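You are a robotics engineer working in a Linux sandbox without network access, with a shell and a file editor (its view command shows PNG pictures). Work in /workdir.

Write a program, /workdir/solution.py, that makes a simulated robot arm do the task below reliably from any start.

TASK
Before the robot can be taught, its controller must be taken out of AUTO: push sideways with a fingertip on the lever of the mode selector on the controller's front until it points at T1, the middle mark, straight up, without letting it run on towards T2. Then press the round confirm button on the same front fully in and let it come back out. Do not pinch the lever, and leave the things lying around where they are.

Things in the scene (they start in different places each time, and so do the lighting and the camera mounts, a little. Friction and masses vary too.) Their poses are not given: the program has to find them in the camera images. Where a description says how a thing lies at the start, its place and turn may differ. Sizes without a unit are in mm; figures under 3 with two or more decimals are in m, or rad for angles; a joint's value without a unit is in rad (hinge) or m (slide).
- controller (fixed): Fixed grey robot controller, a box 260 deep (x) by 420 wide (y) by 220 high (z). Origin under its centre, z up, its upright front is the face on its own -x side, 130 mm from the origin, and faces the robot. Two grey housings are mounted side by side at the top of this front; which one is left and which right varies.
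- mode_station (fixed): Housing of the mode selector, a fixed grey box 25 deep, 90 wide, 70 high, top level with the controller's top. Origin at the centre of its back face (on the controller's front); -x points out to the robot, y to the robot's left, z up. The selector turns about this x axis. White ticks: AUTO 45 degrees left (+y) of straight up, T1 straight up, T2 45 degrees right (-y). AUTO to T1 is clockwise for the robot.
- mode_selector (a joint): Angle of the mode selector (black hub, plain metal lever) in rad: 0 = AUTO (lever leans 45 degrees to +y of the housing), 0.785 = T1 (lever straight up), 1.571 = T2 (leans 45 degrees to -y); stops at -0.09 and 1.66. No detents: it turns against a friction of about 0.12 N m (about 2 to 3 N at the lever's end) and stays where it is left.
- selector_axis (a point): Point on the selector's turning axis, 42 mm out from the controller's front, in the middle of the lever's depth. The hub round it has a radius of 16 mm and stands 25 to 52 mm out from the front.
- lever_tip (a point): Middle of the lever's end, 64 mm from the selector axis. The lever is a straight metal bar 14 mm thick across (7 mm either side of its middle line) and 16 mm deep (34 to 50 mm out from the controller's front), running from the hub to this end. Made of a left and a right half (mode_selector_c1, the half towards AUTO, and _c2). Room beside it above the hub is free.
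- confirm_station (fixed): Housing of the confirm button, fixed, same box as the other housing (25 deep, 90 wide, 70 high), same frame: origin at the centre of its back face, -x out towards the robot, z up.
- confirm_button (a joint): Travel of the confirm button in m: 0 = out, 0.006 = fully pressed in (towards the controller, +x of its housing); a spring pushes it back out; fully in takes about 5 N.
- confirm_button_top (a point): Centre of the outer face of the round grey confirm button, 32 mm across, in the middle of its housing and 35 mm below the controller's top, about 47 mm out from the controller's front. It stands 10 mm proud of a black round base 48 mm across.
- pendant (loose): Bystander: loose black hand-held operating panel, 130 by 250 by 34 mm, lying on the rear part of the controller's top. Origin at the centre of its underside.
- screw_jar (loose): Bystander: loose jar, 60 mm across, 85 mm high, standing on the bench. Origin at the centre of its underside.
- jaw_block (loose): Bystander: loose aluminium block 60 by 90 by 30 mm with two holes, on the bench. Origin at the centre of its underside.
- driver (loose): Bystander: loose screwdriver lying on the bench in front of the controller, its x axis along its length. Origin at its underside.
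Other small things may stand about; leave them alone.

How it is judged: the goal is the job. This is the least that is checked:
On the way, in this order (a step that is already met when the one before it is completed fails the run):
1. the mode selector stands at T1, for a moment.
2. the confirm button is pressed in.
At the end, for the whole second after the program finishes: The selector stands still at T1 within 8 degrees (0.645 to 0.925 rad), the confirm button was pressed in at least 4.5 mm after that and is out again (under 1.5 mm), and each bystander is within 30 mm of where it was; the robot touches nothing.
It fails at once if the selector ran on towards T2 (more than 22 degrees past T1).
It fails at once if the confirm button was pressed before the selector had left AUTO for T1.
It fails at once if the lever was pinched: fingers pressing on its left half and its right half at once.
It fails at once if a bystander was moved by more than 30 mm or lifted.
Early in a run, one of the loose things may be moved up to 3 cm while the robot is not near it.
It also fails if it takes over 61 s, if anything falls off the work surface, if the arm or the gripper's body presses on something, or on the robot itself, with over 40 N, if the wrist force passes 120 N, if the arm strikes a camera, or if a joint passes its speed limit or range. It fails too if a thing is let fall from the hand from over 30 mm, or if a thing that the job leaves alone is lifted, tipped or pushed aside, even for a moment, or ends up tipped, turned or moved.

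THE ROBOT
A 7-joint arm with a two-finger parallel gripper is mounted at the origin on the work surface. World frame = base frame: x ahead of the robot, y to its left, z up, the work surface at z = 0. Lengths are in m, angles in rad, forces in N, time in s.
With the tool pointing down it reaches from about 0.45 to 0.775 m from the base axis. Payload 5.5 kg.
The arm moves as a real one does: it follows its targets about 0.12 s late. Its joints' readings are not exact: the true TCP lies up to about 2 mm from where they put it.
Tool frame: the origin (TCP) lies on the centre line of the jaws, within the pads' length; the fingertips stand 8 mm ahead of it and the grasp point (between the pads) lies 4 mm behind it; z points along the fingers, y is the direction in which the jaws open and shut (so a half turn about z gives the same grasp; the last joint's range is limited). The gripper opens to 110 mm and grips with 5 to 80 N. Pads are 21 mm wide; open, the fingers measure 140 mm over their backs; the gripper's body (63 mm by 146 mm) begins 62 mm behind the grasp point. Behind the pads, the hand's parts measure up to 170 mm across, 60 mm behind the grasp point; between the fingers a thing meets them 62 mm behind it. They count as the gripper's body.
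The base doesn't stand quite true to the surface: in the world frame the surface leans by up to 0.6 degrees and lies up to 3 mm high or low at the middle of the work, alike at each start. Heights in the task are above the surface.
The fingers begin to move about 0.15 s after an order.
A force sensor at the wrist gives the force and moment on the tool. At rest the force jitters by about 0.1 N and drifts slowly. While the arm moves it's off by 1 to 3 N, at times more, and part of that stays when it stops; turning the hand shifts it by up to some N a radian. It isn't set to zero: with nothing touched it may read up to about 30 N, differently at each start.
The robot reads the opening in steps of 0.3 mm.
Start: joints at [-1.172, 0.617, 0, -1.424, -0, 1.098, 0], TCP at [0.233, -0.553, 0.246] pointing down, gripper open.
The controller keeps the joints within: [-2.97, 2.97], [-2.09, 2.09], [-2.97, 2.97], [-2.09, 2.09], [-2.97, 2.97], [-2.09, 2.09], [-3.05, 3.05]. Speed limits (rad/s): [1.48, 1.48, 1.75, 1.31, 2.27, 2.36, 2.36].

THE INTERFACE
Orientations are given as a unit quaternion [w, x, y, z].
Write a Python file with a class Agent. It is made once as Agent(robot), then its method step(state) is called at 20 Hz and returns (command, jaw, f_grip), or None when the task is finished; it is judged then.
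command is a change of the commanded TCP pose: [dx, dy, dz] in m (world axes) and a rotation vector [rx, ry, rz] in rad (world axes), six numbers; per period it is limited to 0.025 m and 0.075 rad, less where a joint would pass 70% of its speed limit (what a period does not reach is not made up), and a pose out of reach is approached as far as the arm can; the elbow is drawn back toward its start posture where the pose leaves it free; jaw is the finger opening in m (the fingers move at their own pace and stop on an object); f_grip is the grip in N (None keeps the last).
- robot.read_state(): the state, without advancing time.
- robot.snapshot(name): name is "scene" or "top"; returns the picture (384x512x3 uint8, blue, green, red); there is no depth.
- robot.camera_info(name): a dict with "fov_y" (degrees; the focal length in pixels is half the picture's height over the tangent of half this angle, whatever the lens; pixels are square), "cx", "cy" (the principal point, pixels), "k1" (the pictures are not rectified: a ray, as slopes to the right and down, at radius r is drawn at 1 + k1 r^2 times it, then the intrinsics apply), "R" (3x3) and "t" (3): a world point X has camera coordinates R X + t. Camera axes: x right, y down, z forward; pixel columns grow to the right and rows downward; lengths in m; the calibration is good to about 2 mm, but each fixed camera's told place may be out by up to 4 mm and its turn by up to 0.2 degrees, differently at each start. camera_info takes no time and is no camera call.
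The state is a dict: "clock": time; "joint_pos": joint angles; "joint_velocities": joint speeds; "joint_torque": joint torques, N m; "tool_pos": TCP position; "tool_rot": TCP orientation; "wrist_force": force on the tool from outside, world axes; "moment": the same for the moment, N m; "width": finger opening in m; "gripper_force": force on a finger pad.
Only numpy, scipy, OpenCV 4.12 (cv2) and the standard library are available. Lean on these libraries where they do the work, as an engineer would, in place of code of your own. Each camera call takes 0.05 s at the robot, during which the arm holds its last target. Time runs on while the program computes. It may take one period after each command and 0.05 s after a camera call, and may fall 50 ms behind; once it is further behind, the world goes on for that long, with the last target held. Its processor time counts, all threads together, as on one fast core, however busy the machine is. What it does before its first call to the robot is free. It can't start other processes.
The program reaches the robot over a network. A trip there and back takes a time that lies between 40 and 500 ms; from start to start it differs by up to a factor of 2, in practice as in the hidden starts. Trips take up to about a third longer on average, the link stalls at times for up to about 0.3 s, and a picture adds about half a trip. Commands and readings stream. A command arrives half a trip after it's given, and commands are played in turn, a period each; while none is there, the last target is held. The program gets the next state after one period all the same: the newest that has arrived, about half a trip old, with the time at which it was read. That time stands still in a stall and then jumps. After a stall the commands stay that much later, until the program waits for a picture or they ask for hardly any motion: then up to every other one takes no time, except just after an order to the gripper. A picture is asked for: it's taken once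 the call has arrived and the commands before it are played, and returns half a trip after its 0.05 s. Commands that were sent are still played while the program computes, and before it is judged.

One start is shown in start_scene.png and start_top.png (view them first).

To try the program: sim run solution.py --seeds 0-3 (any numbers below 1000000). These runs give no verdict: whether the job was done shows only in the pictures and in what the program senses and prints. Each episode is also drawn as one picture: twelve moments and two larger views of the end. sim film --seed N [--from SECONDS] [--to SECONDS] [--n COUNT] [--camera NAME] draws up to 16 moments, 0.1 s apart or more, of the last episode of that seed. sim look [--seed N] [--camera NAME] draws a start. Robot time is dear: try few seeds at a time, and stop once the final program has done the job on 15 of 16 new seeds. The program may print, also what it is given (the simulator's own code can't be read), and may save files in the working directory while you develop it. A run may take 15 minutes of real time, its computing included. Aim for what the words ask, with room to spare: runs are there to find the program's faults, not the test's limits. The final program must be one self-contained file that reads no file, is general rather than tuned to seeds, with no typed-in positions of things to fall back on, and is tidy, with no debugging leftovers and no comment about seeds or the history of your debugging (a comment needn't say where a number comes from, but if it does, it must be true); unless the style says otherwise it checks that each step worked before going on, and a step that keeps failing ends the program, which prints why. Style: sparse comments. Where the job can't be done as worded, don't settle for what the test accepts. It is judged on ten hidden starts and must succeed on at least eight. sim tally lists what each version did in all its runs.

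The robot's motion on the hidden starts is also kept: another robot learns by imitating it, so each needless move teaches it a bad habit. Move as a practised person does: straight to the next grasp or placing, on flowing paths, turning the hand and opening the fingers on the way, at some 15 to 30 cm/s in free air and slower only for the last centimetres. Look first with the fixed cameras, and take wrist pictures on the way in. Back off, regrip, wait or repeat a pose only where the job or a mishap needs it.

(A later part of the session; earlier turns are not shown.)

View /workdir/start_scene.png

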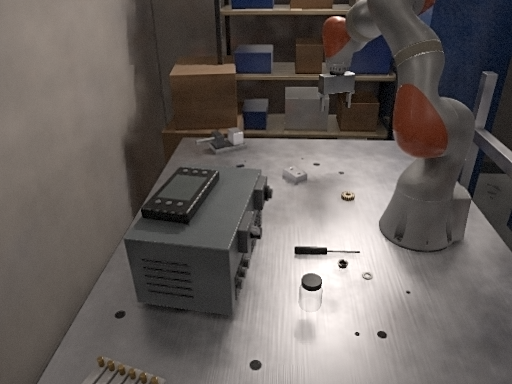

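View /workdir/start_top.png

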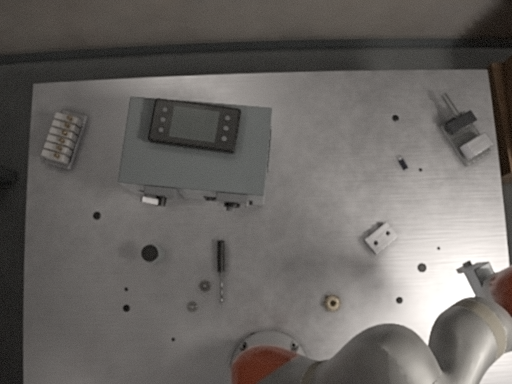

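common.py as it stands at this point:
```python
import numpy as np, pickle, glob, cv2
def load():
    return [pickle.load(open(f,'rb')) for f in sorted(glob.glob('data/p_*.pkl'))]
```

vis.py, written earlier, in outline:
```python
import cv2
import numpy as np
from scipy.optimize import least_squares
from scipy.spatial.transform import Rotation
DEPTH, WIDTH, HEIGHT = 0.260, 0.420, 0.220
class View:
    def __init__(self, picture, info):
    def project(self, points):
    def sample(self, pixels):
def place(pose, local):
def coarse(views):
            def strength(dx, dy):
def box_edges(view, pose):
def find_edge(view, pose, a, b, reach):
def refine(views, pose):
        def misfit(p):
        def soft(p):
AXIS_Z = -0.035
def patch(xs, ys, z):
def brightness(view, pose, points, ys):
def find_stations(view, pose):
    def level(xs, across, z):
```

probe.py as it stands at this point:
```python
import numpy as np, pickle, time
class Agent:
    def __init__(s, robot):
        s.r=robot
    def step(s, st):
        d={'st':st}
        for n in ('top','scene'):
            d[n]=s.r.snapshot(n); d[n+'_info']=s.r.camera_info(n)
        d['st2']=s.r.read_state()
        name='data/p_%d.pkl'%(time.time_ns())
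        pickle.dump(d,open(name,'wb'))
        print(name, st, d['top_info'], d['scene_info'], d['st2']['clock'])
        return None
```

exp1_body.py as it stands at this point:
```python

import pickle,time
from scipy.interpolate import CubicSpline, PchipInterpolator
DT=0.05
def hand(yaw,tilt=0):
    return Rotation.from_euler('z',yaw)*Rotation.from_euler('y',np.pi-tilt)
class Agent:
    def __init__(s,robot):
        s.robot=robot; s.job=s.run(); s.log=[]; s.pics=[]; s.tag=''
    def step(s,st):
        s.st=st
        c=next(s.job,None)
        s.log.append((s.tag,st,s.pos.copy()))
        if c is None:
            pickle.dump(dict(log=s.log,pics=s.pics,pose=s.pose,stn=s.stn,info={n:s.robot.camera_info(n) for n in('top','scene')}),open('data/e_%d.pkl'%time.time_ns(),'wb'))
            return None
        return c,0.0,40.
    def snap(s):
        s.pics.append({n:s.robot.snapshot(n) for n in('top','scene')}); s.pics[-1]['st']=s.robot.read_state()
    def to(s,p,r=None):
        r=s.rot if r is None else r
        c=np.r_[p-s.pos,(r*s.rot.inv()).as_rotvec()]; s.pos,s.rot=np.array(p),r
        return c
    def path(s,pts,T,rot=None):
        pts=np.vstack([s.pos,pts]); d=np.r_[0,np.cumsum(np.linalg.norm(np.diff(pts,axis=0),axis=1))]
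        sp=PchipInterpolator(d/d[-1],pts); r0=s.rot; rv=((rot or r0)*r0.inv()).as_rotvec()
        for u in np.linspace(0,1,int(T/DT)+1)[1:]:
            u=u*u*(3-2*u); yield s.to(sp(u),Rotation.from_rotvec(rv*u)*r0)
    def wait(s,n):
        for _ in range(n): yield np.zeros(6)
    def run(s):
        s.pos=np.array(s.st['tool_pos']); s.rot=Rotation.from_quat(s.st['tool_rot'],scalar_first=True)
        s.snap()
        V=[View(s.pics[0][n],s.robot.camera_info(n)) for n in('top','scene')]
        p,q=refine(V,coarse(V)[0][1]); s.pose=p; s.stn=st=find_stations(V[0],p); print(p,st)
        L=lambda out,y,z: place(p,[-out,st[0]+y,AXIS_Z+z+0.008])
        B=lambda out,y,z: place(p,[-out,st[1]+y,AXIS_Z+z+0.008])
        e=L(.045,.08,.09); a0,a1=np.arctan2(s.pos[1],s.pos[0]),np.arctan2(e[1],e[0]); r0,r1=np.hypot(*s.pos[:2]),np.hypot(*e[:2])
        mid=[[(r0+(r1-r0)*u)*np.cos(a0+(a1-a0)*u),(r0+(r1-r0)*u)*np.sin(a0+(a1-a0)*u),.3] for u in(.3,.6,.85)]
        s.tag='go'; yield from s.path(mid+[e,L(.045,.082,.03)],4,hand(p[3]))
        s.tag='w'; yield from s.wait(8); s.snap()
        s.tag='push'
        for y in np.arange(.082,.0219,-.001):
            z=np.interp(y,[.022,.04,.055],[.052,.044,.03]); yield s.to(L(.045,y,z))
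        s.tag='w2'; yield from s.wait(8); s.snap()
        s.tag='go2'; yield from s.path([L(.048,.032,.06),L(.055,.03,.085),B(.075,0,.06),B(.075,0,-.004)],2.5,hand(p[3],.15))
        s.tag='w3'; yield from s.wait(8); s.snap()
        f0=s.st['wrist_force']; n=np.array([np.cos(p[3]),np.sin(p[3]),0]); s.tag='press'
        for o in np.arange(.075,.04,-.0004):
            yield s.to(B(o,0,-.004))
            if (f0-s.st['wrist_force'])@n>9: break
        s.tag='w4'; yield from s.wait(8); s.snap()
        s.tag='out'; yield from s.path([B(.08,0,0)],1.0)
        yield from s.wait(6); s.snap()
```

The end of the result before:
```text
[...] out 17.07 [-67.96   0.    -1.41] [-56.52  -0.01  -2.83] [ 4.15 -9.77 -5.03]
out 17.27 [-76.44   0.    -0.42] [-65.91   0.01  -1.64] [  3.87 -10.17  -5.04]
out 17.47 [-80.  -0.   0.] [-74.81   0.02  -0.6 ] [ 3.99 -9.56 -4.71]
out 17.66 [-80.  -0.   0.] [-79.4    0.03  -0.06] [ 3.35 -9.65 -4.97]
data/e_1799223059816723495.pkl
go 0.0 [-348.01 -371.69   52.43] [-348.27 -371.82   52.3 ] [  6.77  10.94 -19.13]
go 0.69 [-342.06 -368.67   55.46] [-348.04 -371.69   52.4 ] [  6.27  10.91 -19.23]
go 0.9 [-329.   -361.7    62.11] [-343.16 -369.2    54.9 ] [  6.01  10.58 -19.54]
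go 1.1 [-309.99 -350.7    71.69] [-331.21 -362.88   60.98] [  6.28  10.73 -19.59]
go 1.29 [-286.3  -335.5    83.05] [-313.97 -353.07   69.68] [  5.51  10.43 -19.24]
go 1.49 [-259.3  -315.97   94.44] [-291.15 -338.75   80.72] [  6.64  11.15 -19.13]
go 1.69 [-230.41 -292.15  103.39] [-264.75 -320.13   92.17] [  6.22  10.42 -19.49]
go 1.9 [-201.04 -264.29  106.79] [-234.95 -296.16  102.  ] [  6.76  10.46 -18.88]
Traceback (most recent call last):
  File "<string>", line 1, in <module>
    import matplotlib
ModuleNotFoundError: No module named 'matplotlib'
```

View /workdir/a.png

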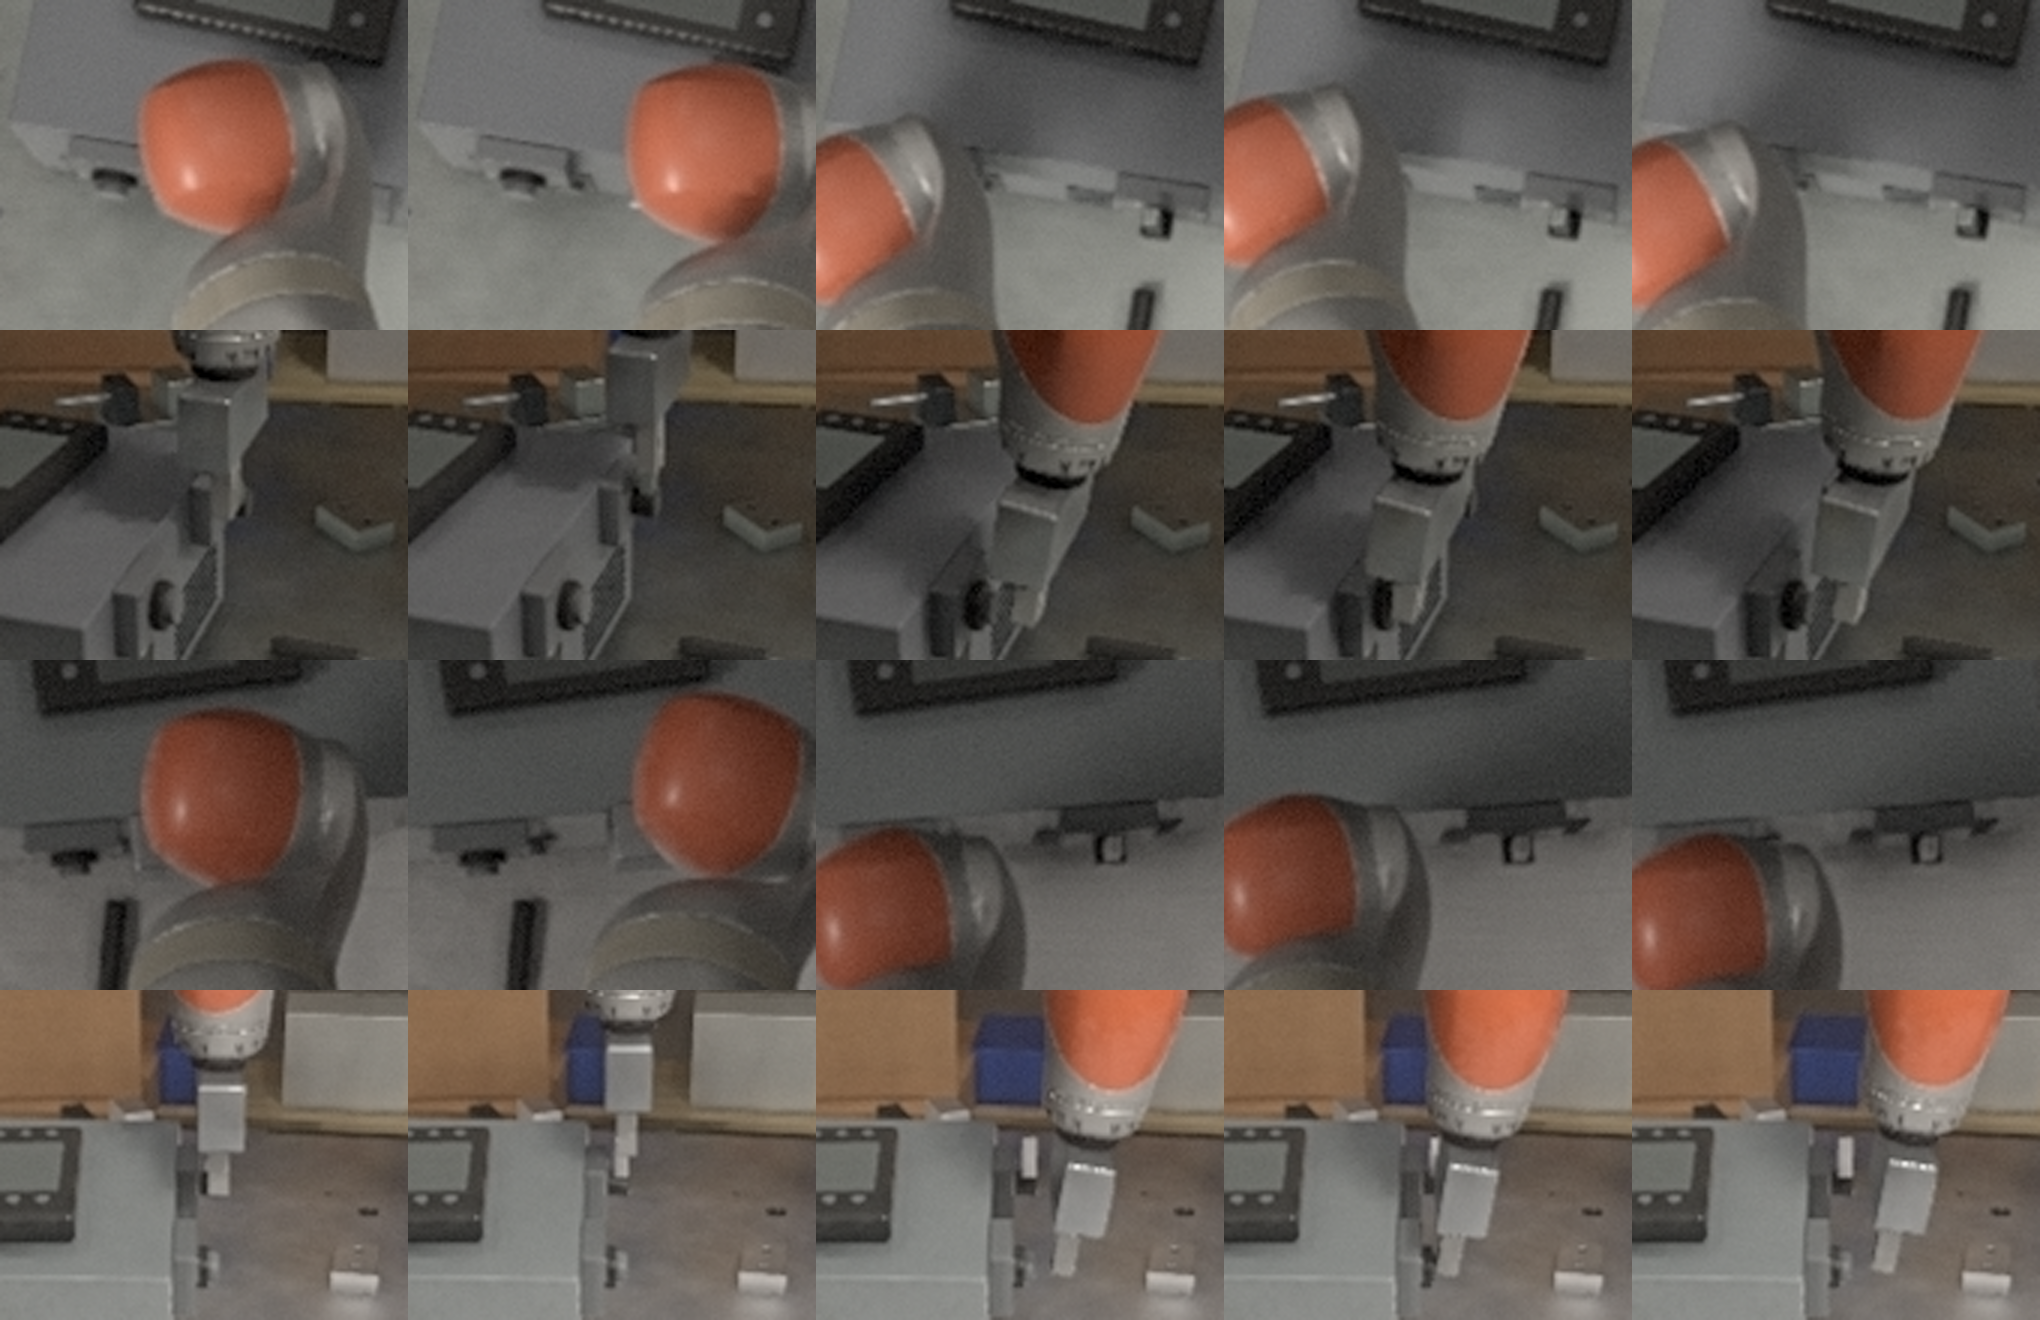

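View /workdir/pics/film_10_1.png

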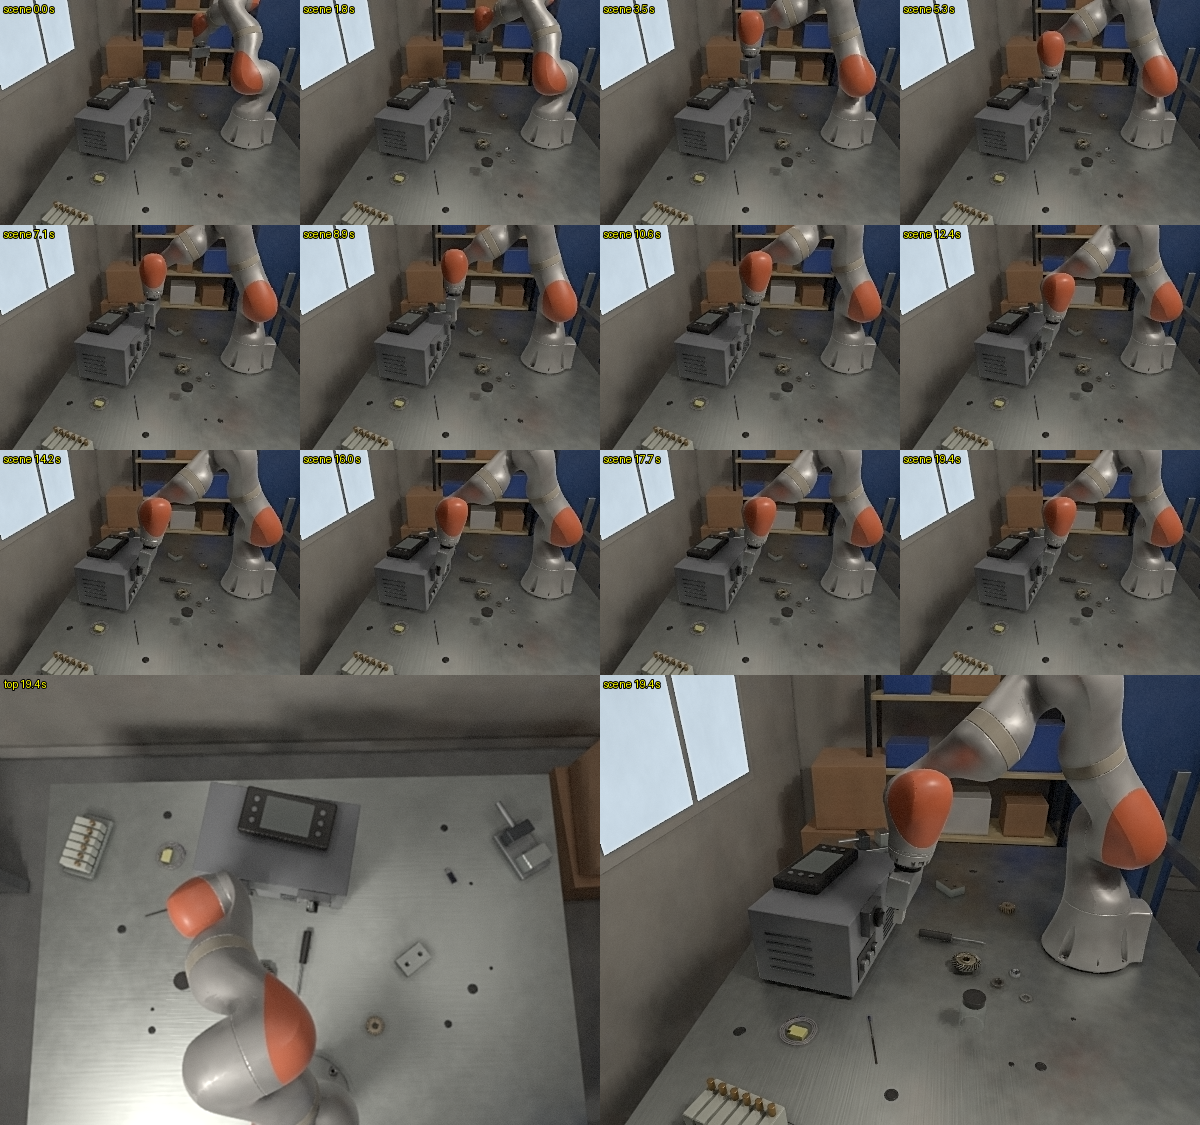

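```bash
cd /workdir; tail -n +208 o.txt | grep -E "^(push|w2|press|w4)" | awk 'NR>8' | cut -c1-90 | awk '!/^press/ || ++n>35'; sed -i 's/^import matplotlib//' t3.py; python3 - <<'E'
from common import *; from vis import *
rows=[]
for f in sorted(glob.glob('data/e_*'))[-2:]:
    d=pickle.load(open(f,'rb'));p=d['pose']
    V=View(d['pics'][0]['scene'],d['info']['scene']);r=[]
    for q in d['pics']:
        c=V.project(q['st']['tool_pos']+[0,0,.03]).astype(int)
        a=q['scene'][c[1]-28:c[1]+22,c[0]-20:c[0]+20].astype(float);a=np.clip(a*230/np.percentile(a,98),0,255).astype('uint8')
        r.append(cv2.resize(a,None,fx=8,fy=8,interpolation=cv2.INTER_CUBIC))
    rows.append(np.hstack(r))
cv2.imwrite('a.png',np.vstack(rows))
E
```

View /workdir/a.png

```text
push 5.58 [-45.  74.  30.] [-45.    78.78  30.  ] [  5.59  10.71 -19.05]
push 5.64 [-45.  73.  30.] [-45.    77.69  30.  ] [  5.45  10.77 -19.27]
push 5.7 [-45.  72.  30.] [-45.    76.59  30.  ] [  5.68  10.59 -19.18]
push 5.75 [-45.  71.  30.] [-45.    75.62  30.  ] [  5.92  10.51 -19.07]
push 5.79 [-45.  70.  30.] [-45.   74.8  30. ] [  5.86  10.44 -18.96]
push 5.84 [-45.  69.  30.] [-45.    73.81  30.  ] [  5.99  10.64 -19.37]
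push 5.89 [-45.  68.  30.] [-45.    72.81  30.  ] [  5.8   10.47 -19.01]
push 5.94 [-45.  67.  30.] [-45.    71.81  30.  ] [  6.08  10.64 -19.18]
push 5.99 [-45.  66.  30.] [-45.    70.81  30.  ] [  6.09  11.02 -19.1 ]
push 6.05 [-45.  65.  30.] [-45.    69.65  30.  ] [  5.7   10.84 -19.13]
push 6.1 [-45.  64.  30.] [-45.    68.64  30.  ] [  5.88  11.19 -19.21]
push 6.14 [-45.  63.  30.] [-45.    67.81  30.  ] [  5.62  10.92 -19.26]
push 6.2 [-45.  62.  30.] [-45.    66.65  30.  ] [  5.87  10.75 -19.09]
push 6.24 [-45.  61.  30.] [-45.    65.81  30.  ] [  5.58  10.72 -19.28]
push 6.29 [-45.  60.  30.] [-45.    64.81  30.  ] [  5.55  10.5  -19.14]
push 6.35 [-45.  59.  30.] [-45.    63.64  30.  ] [  5.77  10.84 -18.99]
push 6.39 [-45.  58.  30.] [-45.    62.81  30.  ] [  5.85  10.63 -19.16]
push 6.44 [-45.  57.  30.] [-45.    61.81  30.  ] [  5.64  10.84 -19.33]
push 6.49 [-45.  56.  30.] [-45.    60.81  30.  ] [  5.46  12.14 -19.23]
push 6.54 [-45.  55.  30.] [-45.05  60.08  30.01] [  3.4   20.7  -13.04]
push 6.59 [-45.    54.    30.93] [-45.09  59.49  30.08] [ 0.98 28.36 -6.55]
push 6.65 [-45.    53.    31.87] [-45.15  58.82  30.2 ] [-1.99 37.11  1.56]
push 6.69 [-45.   52.   32.8] [-45.19  58.37  30.28] [-4.17 43.67  7.72]
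push 6.75 [-45.    51.    33.73] [-45.25  57.73  30.56] [-6.93 50.83 14.19]
push 6.79 [-45.    50.    34.67] [-45.27  57.15  31.04] [-8.23 52.95 16.93]
push 6.85 [-45.   49.   35.6] [-45.27  56.16  31.96] [-8.9  54.2  20.13]
push 6.89 [-45.    48.    36.53] [-45.27  55.38  32.72] [-9.77 54.36 22.11]
push 6.94 [-45.    47.    37.47] [-45.18  54.32  33.65] [ 2.68 38.63  5.78]
push 6.99 [-45.   46.   38.4] [-44.77  52.31  34.42] [ 4.62 24.97 -5.62]
push 7.05 [-45.    45.    39.33] [-44.72  50.47  35.34] [ 5.97 20.29 -9.83]
push 7.09 [-45.    44.    40.27] [-44.73  49.43  36.05] [  6.32  19.48 -11.35]
push 7.14 [-45.   43.   41.2] [-44.73  48.31  36.94] [  7.05  18.24 -12.41]
push 7.19 [-45.    42.    42.13] [-44.73  47.22  37.84] [  7.85  16.46 -14.81]
push 7.24 [-45.    41.    43.07] [-44.74  46.12  38.72] [  8.65  14.83 -17.94]
push 7.3 [-45.  40.  44.] [-44.78  44.85  39.74] [  7.74  12.76 -20.18]
push 7.34 [-45.    39.    44.44] [-44.88  43.98  40.46] [  7.08  12.2  -20.58]
push 7.4 [-45.    38.    44.89] [-44.98  42.78  41.5 ] [  6.09  12.46 -20.4 ]
push 7.45 [-45.    37.    45.33] [-45.02  41.78  42.41] [  5.89  12.54 -20.83]
push 7.48 [-45.    36.    45.78] [-45.03  41.11  43.  ] [  6.02  12.54 -20.68]
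push 7.54 [-45.    35.    46.22] [-45.03  39.93  43.82] [  6.11  12.87 -20.63]
push 7.6 [-45.    34.    46.67] [-45.03  38.77  44.47] [  6.03  12.65 -20.84]
push 7.64 [-45.    33.    47.11] [-45.03  37.94  44.87] [  5.98  12.58 -20.83]
push 7.69 [-45.    32.    47.56] [-45.03  36.94  45.34] [  5.92  12.81 -20.61]
push 7.75 [-45.  31.  48.] [-45.03  35.77  45.87] [  5.79  12.74 -20.77]
push 7.79 [-45.    30.    48.44] [-45.03  34.94  46.24] [  6.09  12.9  -20.81]
push 7.84 [-45.    29.    48.89] [-45.04  33.94  46.69] [  6.08  12.65 -20.56]
push 7.89 [-45.    28.    49.33] [-45.04  32.95  47.13] [  6.16  12.76 -20.53]
push 7.94 [-45.    27.    49.78] [-45.04  31.95  47.57] [  5.82  12.72 -20.61]
push 7.99 [-45.    26.    50.22] [-45.04  30.95  48.02] [  5.43  12.29 -20.75]
push 8.05 [-45.    25.    50.67] [-45.04  29.78  48.53] [  5.89  12.89 -20.93]
push 8.09 [-45.    24.    51.11] [-45.04  28.95  48.9 ] [  5.84  12.9  -20.56]
push 8.15 [-45.    23.    51.56] [-45.04  27.78  49.42] [  5.53  12.56 -20.65]
push 8.2 [-45.  22.  52.] [-45.04  26.79  49.86] [  5.59  12.73 -20.63]
w2 8.24 [-45.  22.  52.] [-45.04  25.95  50.24] [  5.65  12.59 -20.48]
w2 8.29 [-45.  22.  52.] [-45.04  24.95  50.68] [  5.85  12.59 -20.72]
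w2 8.34 [-45.  22.  52.] [-45.05  23.96  51.12] [  5.48  12.4  -20.15]
w2 8.39 [-45.  22.  52.] [-45.04  23.05  51.52] [  5.53  12.03 -20.21]
w2 8.44 [-45.  22.  52.] [-45.04  22.54  51.75] [  5.39  12.2  -20.4 ]
w2 8.49 [-45.  22.  52.] [-45.02  22.33  51.85] [  5.85  12.25 -20.48]
w2 8.54 [-45.  22.  52.] [-45.03  22.21  51.9 ] [  5.95  12.39 -20.48]
w2 8.59 [-45.  22.  52.] [-45.03  22.16  51.92] [  5.86  12.42 -20.54]
press 13.93 [-61.   0.  -4.] [-62.93   0.    -4.  ] [  5.46  10.76 -19.08]
press 13.98 [-60.6   0.   -4. ] [-62.53   0.    -4.  ] [  5.4   10.81 -18.85]
press 14.03 [-60.2   0.   -4. ] [-62.13   0.    -4.  ] [  5.49  10.98 -19.2 ]
press 14.08 [-59.8   0.   -4. ] [-61.73   0.    -4.  ] [  5.53  10.91 -18.94]
press 14.14 [-59.4   0.   -4. ] [-61.26   0.    -4.  ] [  5.64  10.97 -19.36]
press 14.18 [-59.   0.  -4.] [-60.93   0.    -4.  ] [  5.6   10.85 -19.08]
press 14.24 [-58.6   0.   -4. ] [-60.46   0.    -4.  ] [  5.53  10.78 -19.14]
press 14.29 [-58.2   0.   -4. ] [-60.06  -0.    -4.  ] [  5.63  10.91 -19.17]
press 14.33 [-57.8   0.   -4. ] [-59.73   0.    -4.  ] [  5.59  10.74 -19.13]
press 14.38 [-57.4   0.   -4. ] [-59.33   0.    -4.  ] [  5.61  10.5  -19.26]
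press 14.44 [-57.   0.  -4.] [-58.86   0.    -4.  ] [  5.69  10.68 -19.45]
press 14.48 [-56.6   0.   -4. ] [-58.53   0.    -4.  ] [  5.62  10.67 -19.21]
press 14.53 [-56.2   0.   -4. ] [-58.13   0.    -4.  ] [  5.81  10.65 -19.07]
press 14.59 [-55.8   0.   -4. ] [-57.66   0.    -4.01] [  5.67  10.66 -19.43]
press 14.64 [-55.4   0.   -4. ] [-57.34  -0.    -4.03] [  3.93  10.31 -19.05]
press 14.68 [-55.   0.  -4.] [-57.05  -0.01  -4.05] [  3.84  10.65 -18.8 ]
press 14.73 [-54.6   0.   -4. ] [-56.66  -0.01  -4.05] [  3.66  10.52 -18.71]
press 14.79 [-54.2   0.   -4. ] [-56.22  -0.01  -4.06] [  3.45  10.54 -18.47]
press 14.83 [-53.8   0.   -4. ] [-55.9   -0.01  -4.06] [  3.07  10.54 -18.46]
press 14.88 [-53.4   0.   -4. ] [-55.51  -0.01  -4.07] [  2.96  10.31 -18.4 ]
press 14.94 [-53.   0.  -4.] [-55.06  -0.01  -4.07] [  2.73  10.31 -18.21]
press 14.98 [-52.6   0.   -4. ] [-54.74  -0.01  -4.07] [  2.49  10.6  -18.22]
press 15.03 [-52.2   0.   -4. ] [-54.42  -0.01  -4.08] [  2.34  10.48 -18.03]
press 15.08 [-51.8   0.   -4. ] [-53.97  -0.01  -4.08] [  1.99  10.76 -17.69]
press 15.13 [-51.4   0.   -4. ] [-53.59  -0.02  -4.09] [  1.59  10.65 -17.59]
press 15.18 [-51.   0.  -4.] [-53.2   -0.01  -4.09] [  1.58  10.65 -17.51]
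press 15.23 [-50.6   0.   -4. ] [-52.82  -0.01  -4.1 ] [  1.54  10.38 -17.37]
press 15.28 [-50.2   0.   -4. ] [-52.43  -0.02  -4.1 ] [  1.32  10.54 -17.28]
press 15.34 [-49.8   0.   -4. ] [-51.98  -0.02  -4.11] [  0.85  10.45 -17.32]
press 15.39 [-49.4   0.   -4. ] [-51.6   -0.02  -4.11] [  0.79  10.24 -17.03]
press 15.43 [-49.   0.  -4.] [-51.27  -0.02  -4.11] [  0.04  10.34 -16.68]
w4 15.48 [-49.   0.  -4.] [-51.1   -0.03  -4.19] [ -4.94  10.18 -15.01]
w4 15.54 [-49.   0.  -4.] [-50.93  -0.05  -4.28] [ -9.35   9.93 -12.76]
w4 15.58 [-49.   0.  -4.] [-50.82  -0.06  -4.35] [-12.42   9.81 -11.24]
w4 15.64 [-49.   0.  -4.] [-50.71  -0.07  -4.43] [-15.57   9.84  -9.25]
w4 15.69 [-49.   0.  -4.] [-50.67  -0.07  -4.47] [-16.89   9.94  -8.53]
w4 15.73 [-49.   0.  -4.] [-50.66  -0.07  -4.49] [-17.3   10.03  -7.96]
w4 15.78 [-49.   0.  -4.] [-50.64  -0.07  -4.49] [-17.46  10.01  -7.84]
w4 15.83 [-49.   0.  -4.] [-50.63  -0.07  -4.49] [-17.55  10.08  -7.74]
```

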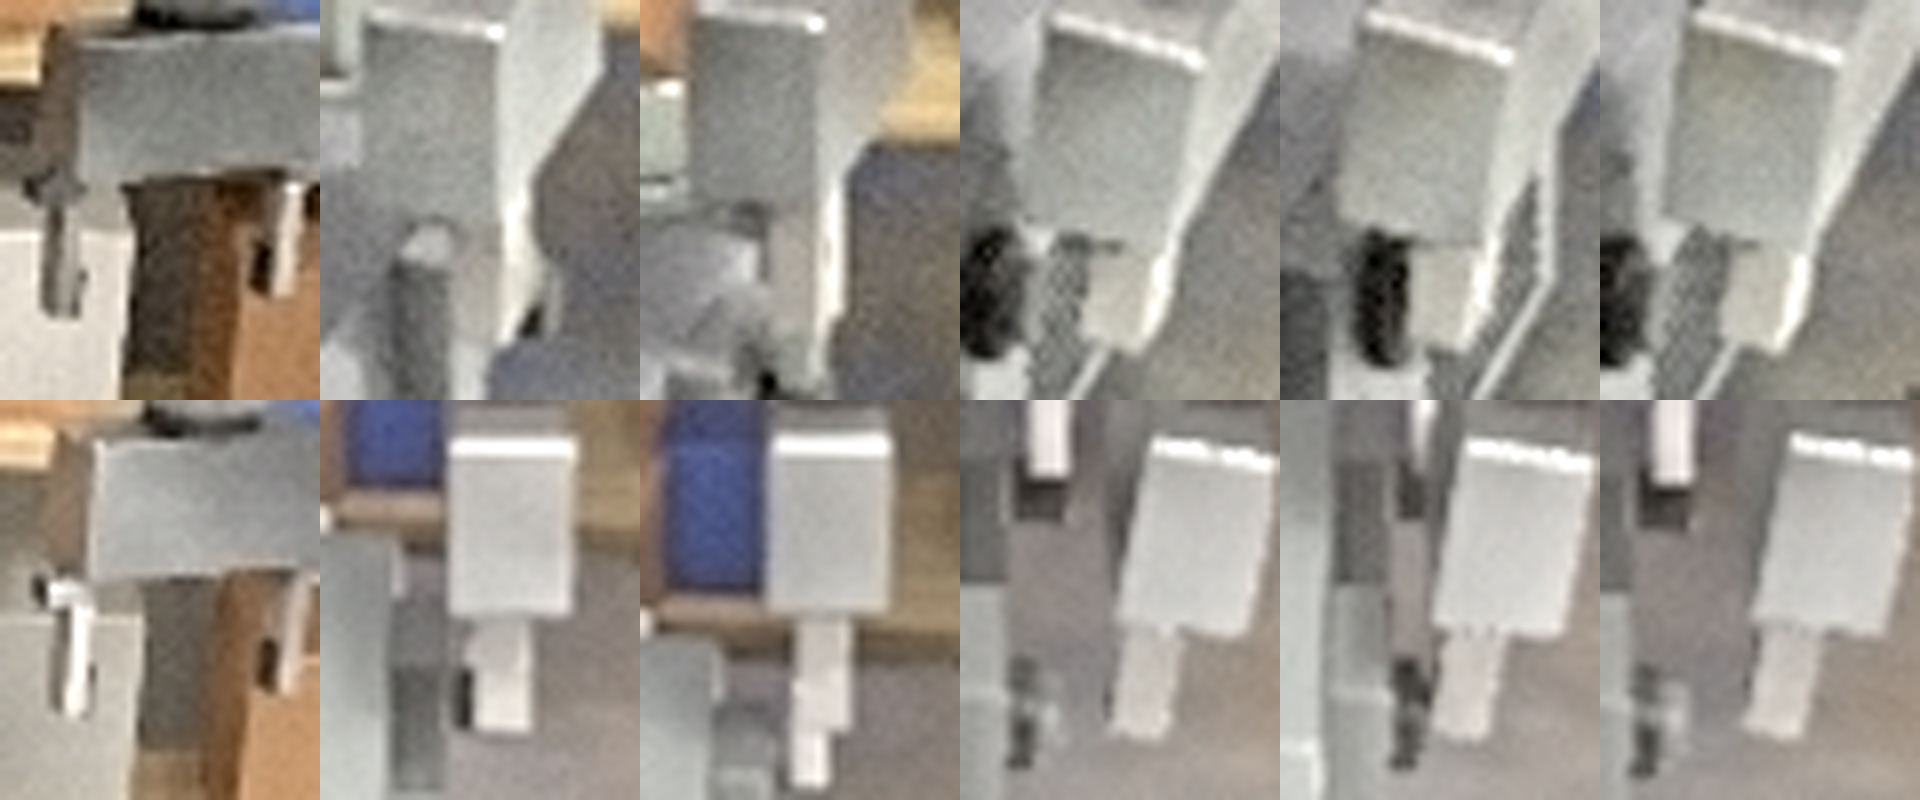

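```bash
cd /workdir; python3 - <<'E'
s=open('exp1_body.py').read()
s=s[:s.index("        e=L(")]+'''        e=B(.0,.0,.07); a0,a1=np.arctan2(s.pos[1],s.pos[0]),np.arctan2(e[1],e[0]); r0,r1=np.hypot(*s.pos[:2]),np.hypot(*e[:2])
        mid=[[(r0+(r1-r0)*u)*np.cos(a0+(a1-a0)*u),(r0+(r1-r0)*u)*np.sin(a0+(a1-a0)*u),.3] for u in(.3,.6,.85)]
        yield from s.path(mid+[e,B(0,0,.045)],3.2,hand(p[3]))
        un=lambda v:place(np.array([0,0,0,-p[3]]),v)
        def probe(d):
            yield from s.wait(5); f0=s.st['wrist_force']; d=place(np.array([0,0,0,p[3]]),d)
            for k in range(70):
                yield s.to(s.pos+d*.0004)
                f=s.st['wrist_force']-f0
                if np.linalg.norm(f)>2.5: break
            q=un(s.st['tool_pos']-B(0,0,0)); print((q*1e3).round(1),un(f).round(1))
            yield s.to(s.st['tool_pos']-d*.002)
            return q
        q=yield from probe([0,0,-1.]); top=q[2]
        yield from s.path([B(.021,0,.045),B(.021,.068,.045)],.7)
        y=.066
        for h in (.002,.004,.006,.008,.011,.014,.018,.024,.03,.04,.05):
            yield from s.path([B(.021,y,s.pos[2]-B(0,0,0)[2]),B(.021,y+.0001,top-h)],.4)
            print('h',h,end=' ');q=yield from probe([0,-1.,0]); y=q[1]+.006
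        yield from s.path([B(.021,y,.05),B(.021,-.07,.05),B(.021,-.0701,top-.003)],1.6)
        y=-.066
        for h in (.004,.011,.03):
            yield from s.path([B(.021,y,s.pos[2]-B(0,0,0)[2]+.0001),B(.021,y+.0001,top-h)],.4)
            print('h',h,end=' ');q=yield from probe([0,1.,0]); y=q[1]-.008
        yield from s.path([B(.021,y,.15)],.8)
        yield from s.path([[.4,.45,.42],[.3,.7,.45]],3.5,Rotation.from_euler('x',.5)*hand(np.pi/2))
        yield from s.wait(6); s.snap(); s.jaw=.03; yield from s.wait(14); s.snap()
'''
s=s.replace("return c,0.0,40.","return c,getattr(s,'jaw',0.0),40.").replace("data/e_","data/g_")
open('exp2.py','w').write(open('vis.py').read()+s)
E
sim run exp2.py --seeds 0; python3 - <<'E'
from common import *; from vis import *
d=pickle.load(open(sorted(glob.glob('data/g_*'))[-1],'rb'))
V=View(d['pics'][0]['scene'],d['info']['scene']);r=[]
for q in d['pics'][1:]:
    c=V.project(q['st']['tool_pos']).astype(int);print(c,q['st']['width'])
    r.append(cv2.resize(q['scene'][c[1]-70:c[1]+20,c[0]-45:c[0]+45],None,fx=9,fy=9,interpolation=cv2.INTER_CUBIC))
cv2.imwrite('a.png',np.hstack(r))
E
```

View /workdir/a.png

```text
seed 0: ran (40.29 s, 0.23 s of it while the program computed)
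  peaks (forces smoothed over 0.04 s; joint_speed as a share of its limit): {'wrist_N': 39.0, 'joint_speed': 0.35}
  printed:
    [ 0.54608442 -0.07274254  0.22020749  0.07516619] (np.float64(-0.08349999999999994), np.float64(0.12150000000000025), np.float32(2.5144513), np.float32(1.7998571), np.float32(1.2921433))
    [ 0.   0.  32.5] [-4.3 -0.4 14. ]
    h 0.002 [-21.   61.3  30.5] [0.4 3.7 0.1]
    h 0.004 [-21.   61.2  28.5] [-0.   8.5 -0.3]
    h 0.006 [-21.   61.2  26.5] [-0.4  7.2 -0.4]
    h 0.008 [-21.   61.2  24.5] [-0.6  6.5  0.1]
    h 0.011 [-21.   61.3  21.5] [-0.3  6.8 -0.1]
    h 0.014 [-21.   61.3  18.5] [-0.3  7.3  0. ]
    h 0.018 [-21.   61.2  14.5] [-0.3  5.8 -0.1]
    h 0.024 [-21.   61.3   8.5] [0.2 3.7 0.3]
    h 0.03 [-21.   61.2   2.5] [-0.2  9.8  0. ]
    h 0.04 [-21.   61.2  -7.5] [-0.2  8.8 -0.4]
    h 0.05 [-21.   61.1 -17.5] [-0.5  9.7  0. ]
    h 0.004 [-21.  -58.5  28.5] [-0.3 -5.6 -0.4]
    h 0.011 [-21.  -58.5  21.5] [-0.3 -7.7 -1.1]
    h 0.03 [-21.  -58.6   2.5] [-0.2 -7.8  0.9]
seed 0 drawn, picture: /workdir/pics/film_11_0.png
1 run
[380 244] 0.000552
[380 244] 0.030084
```

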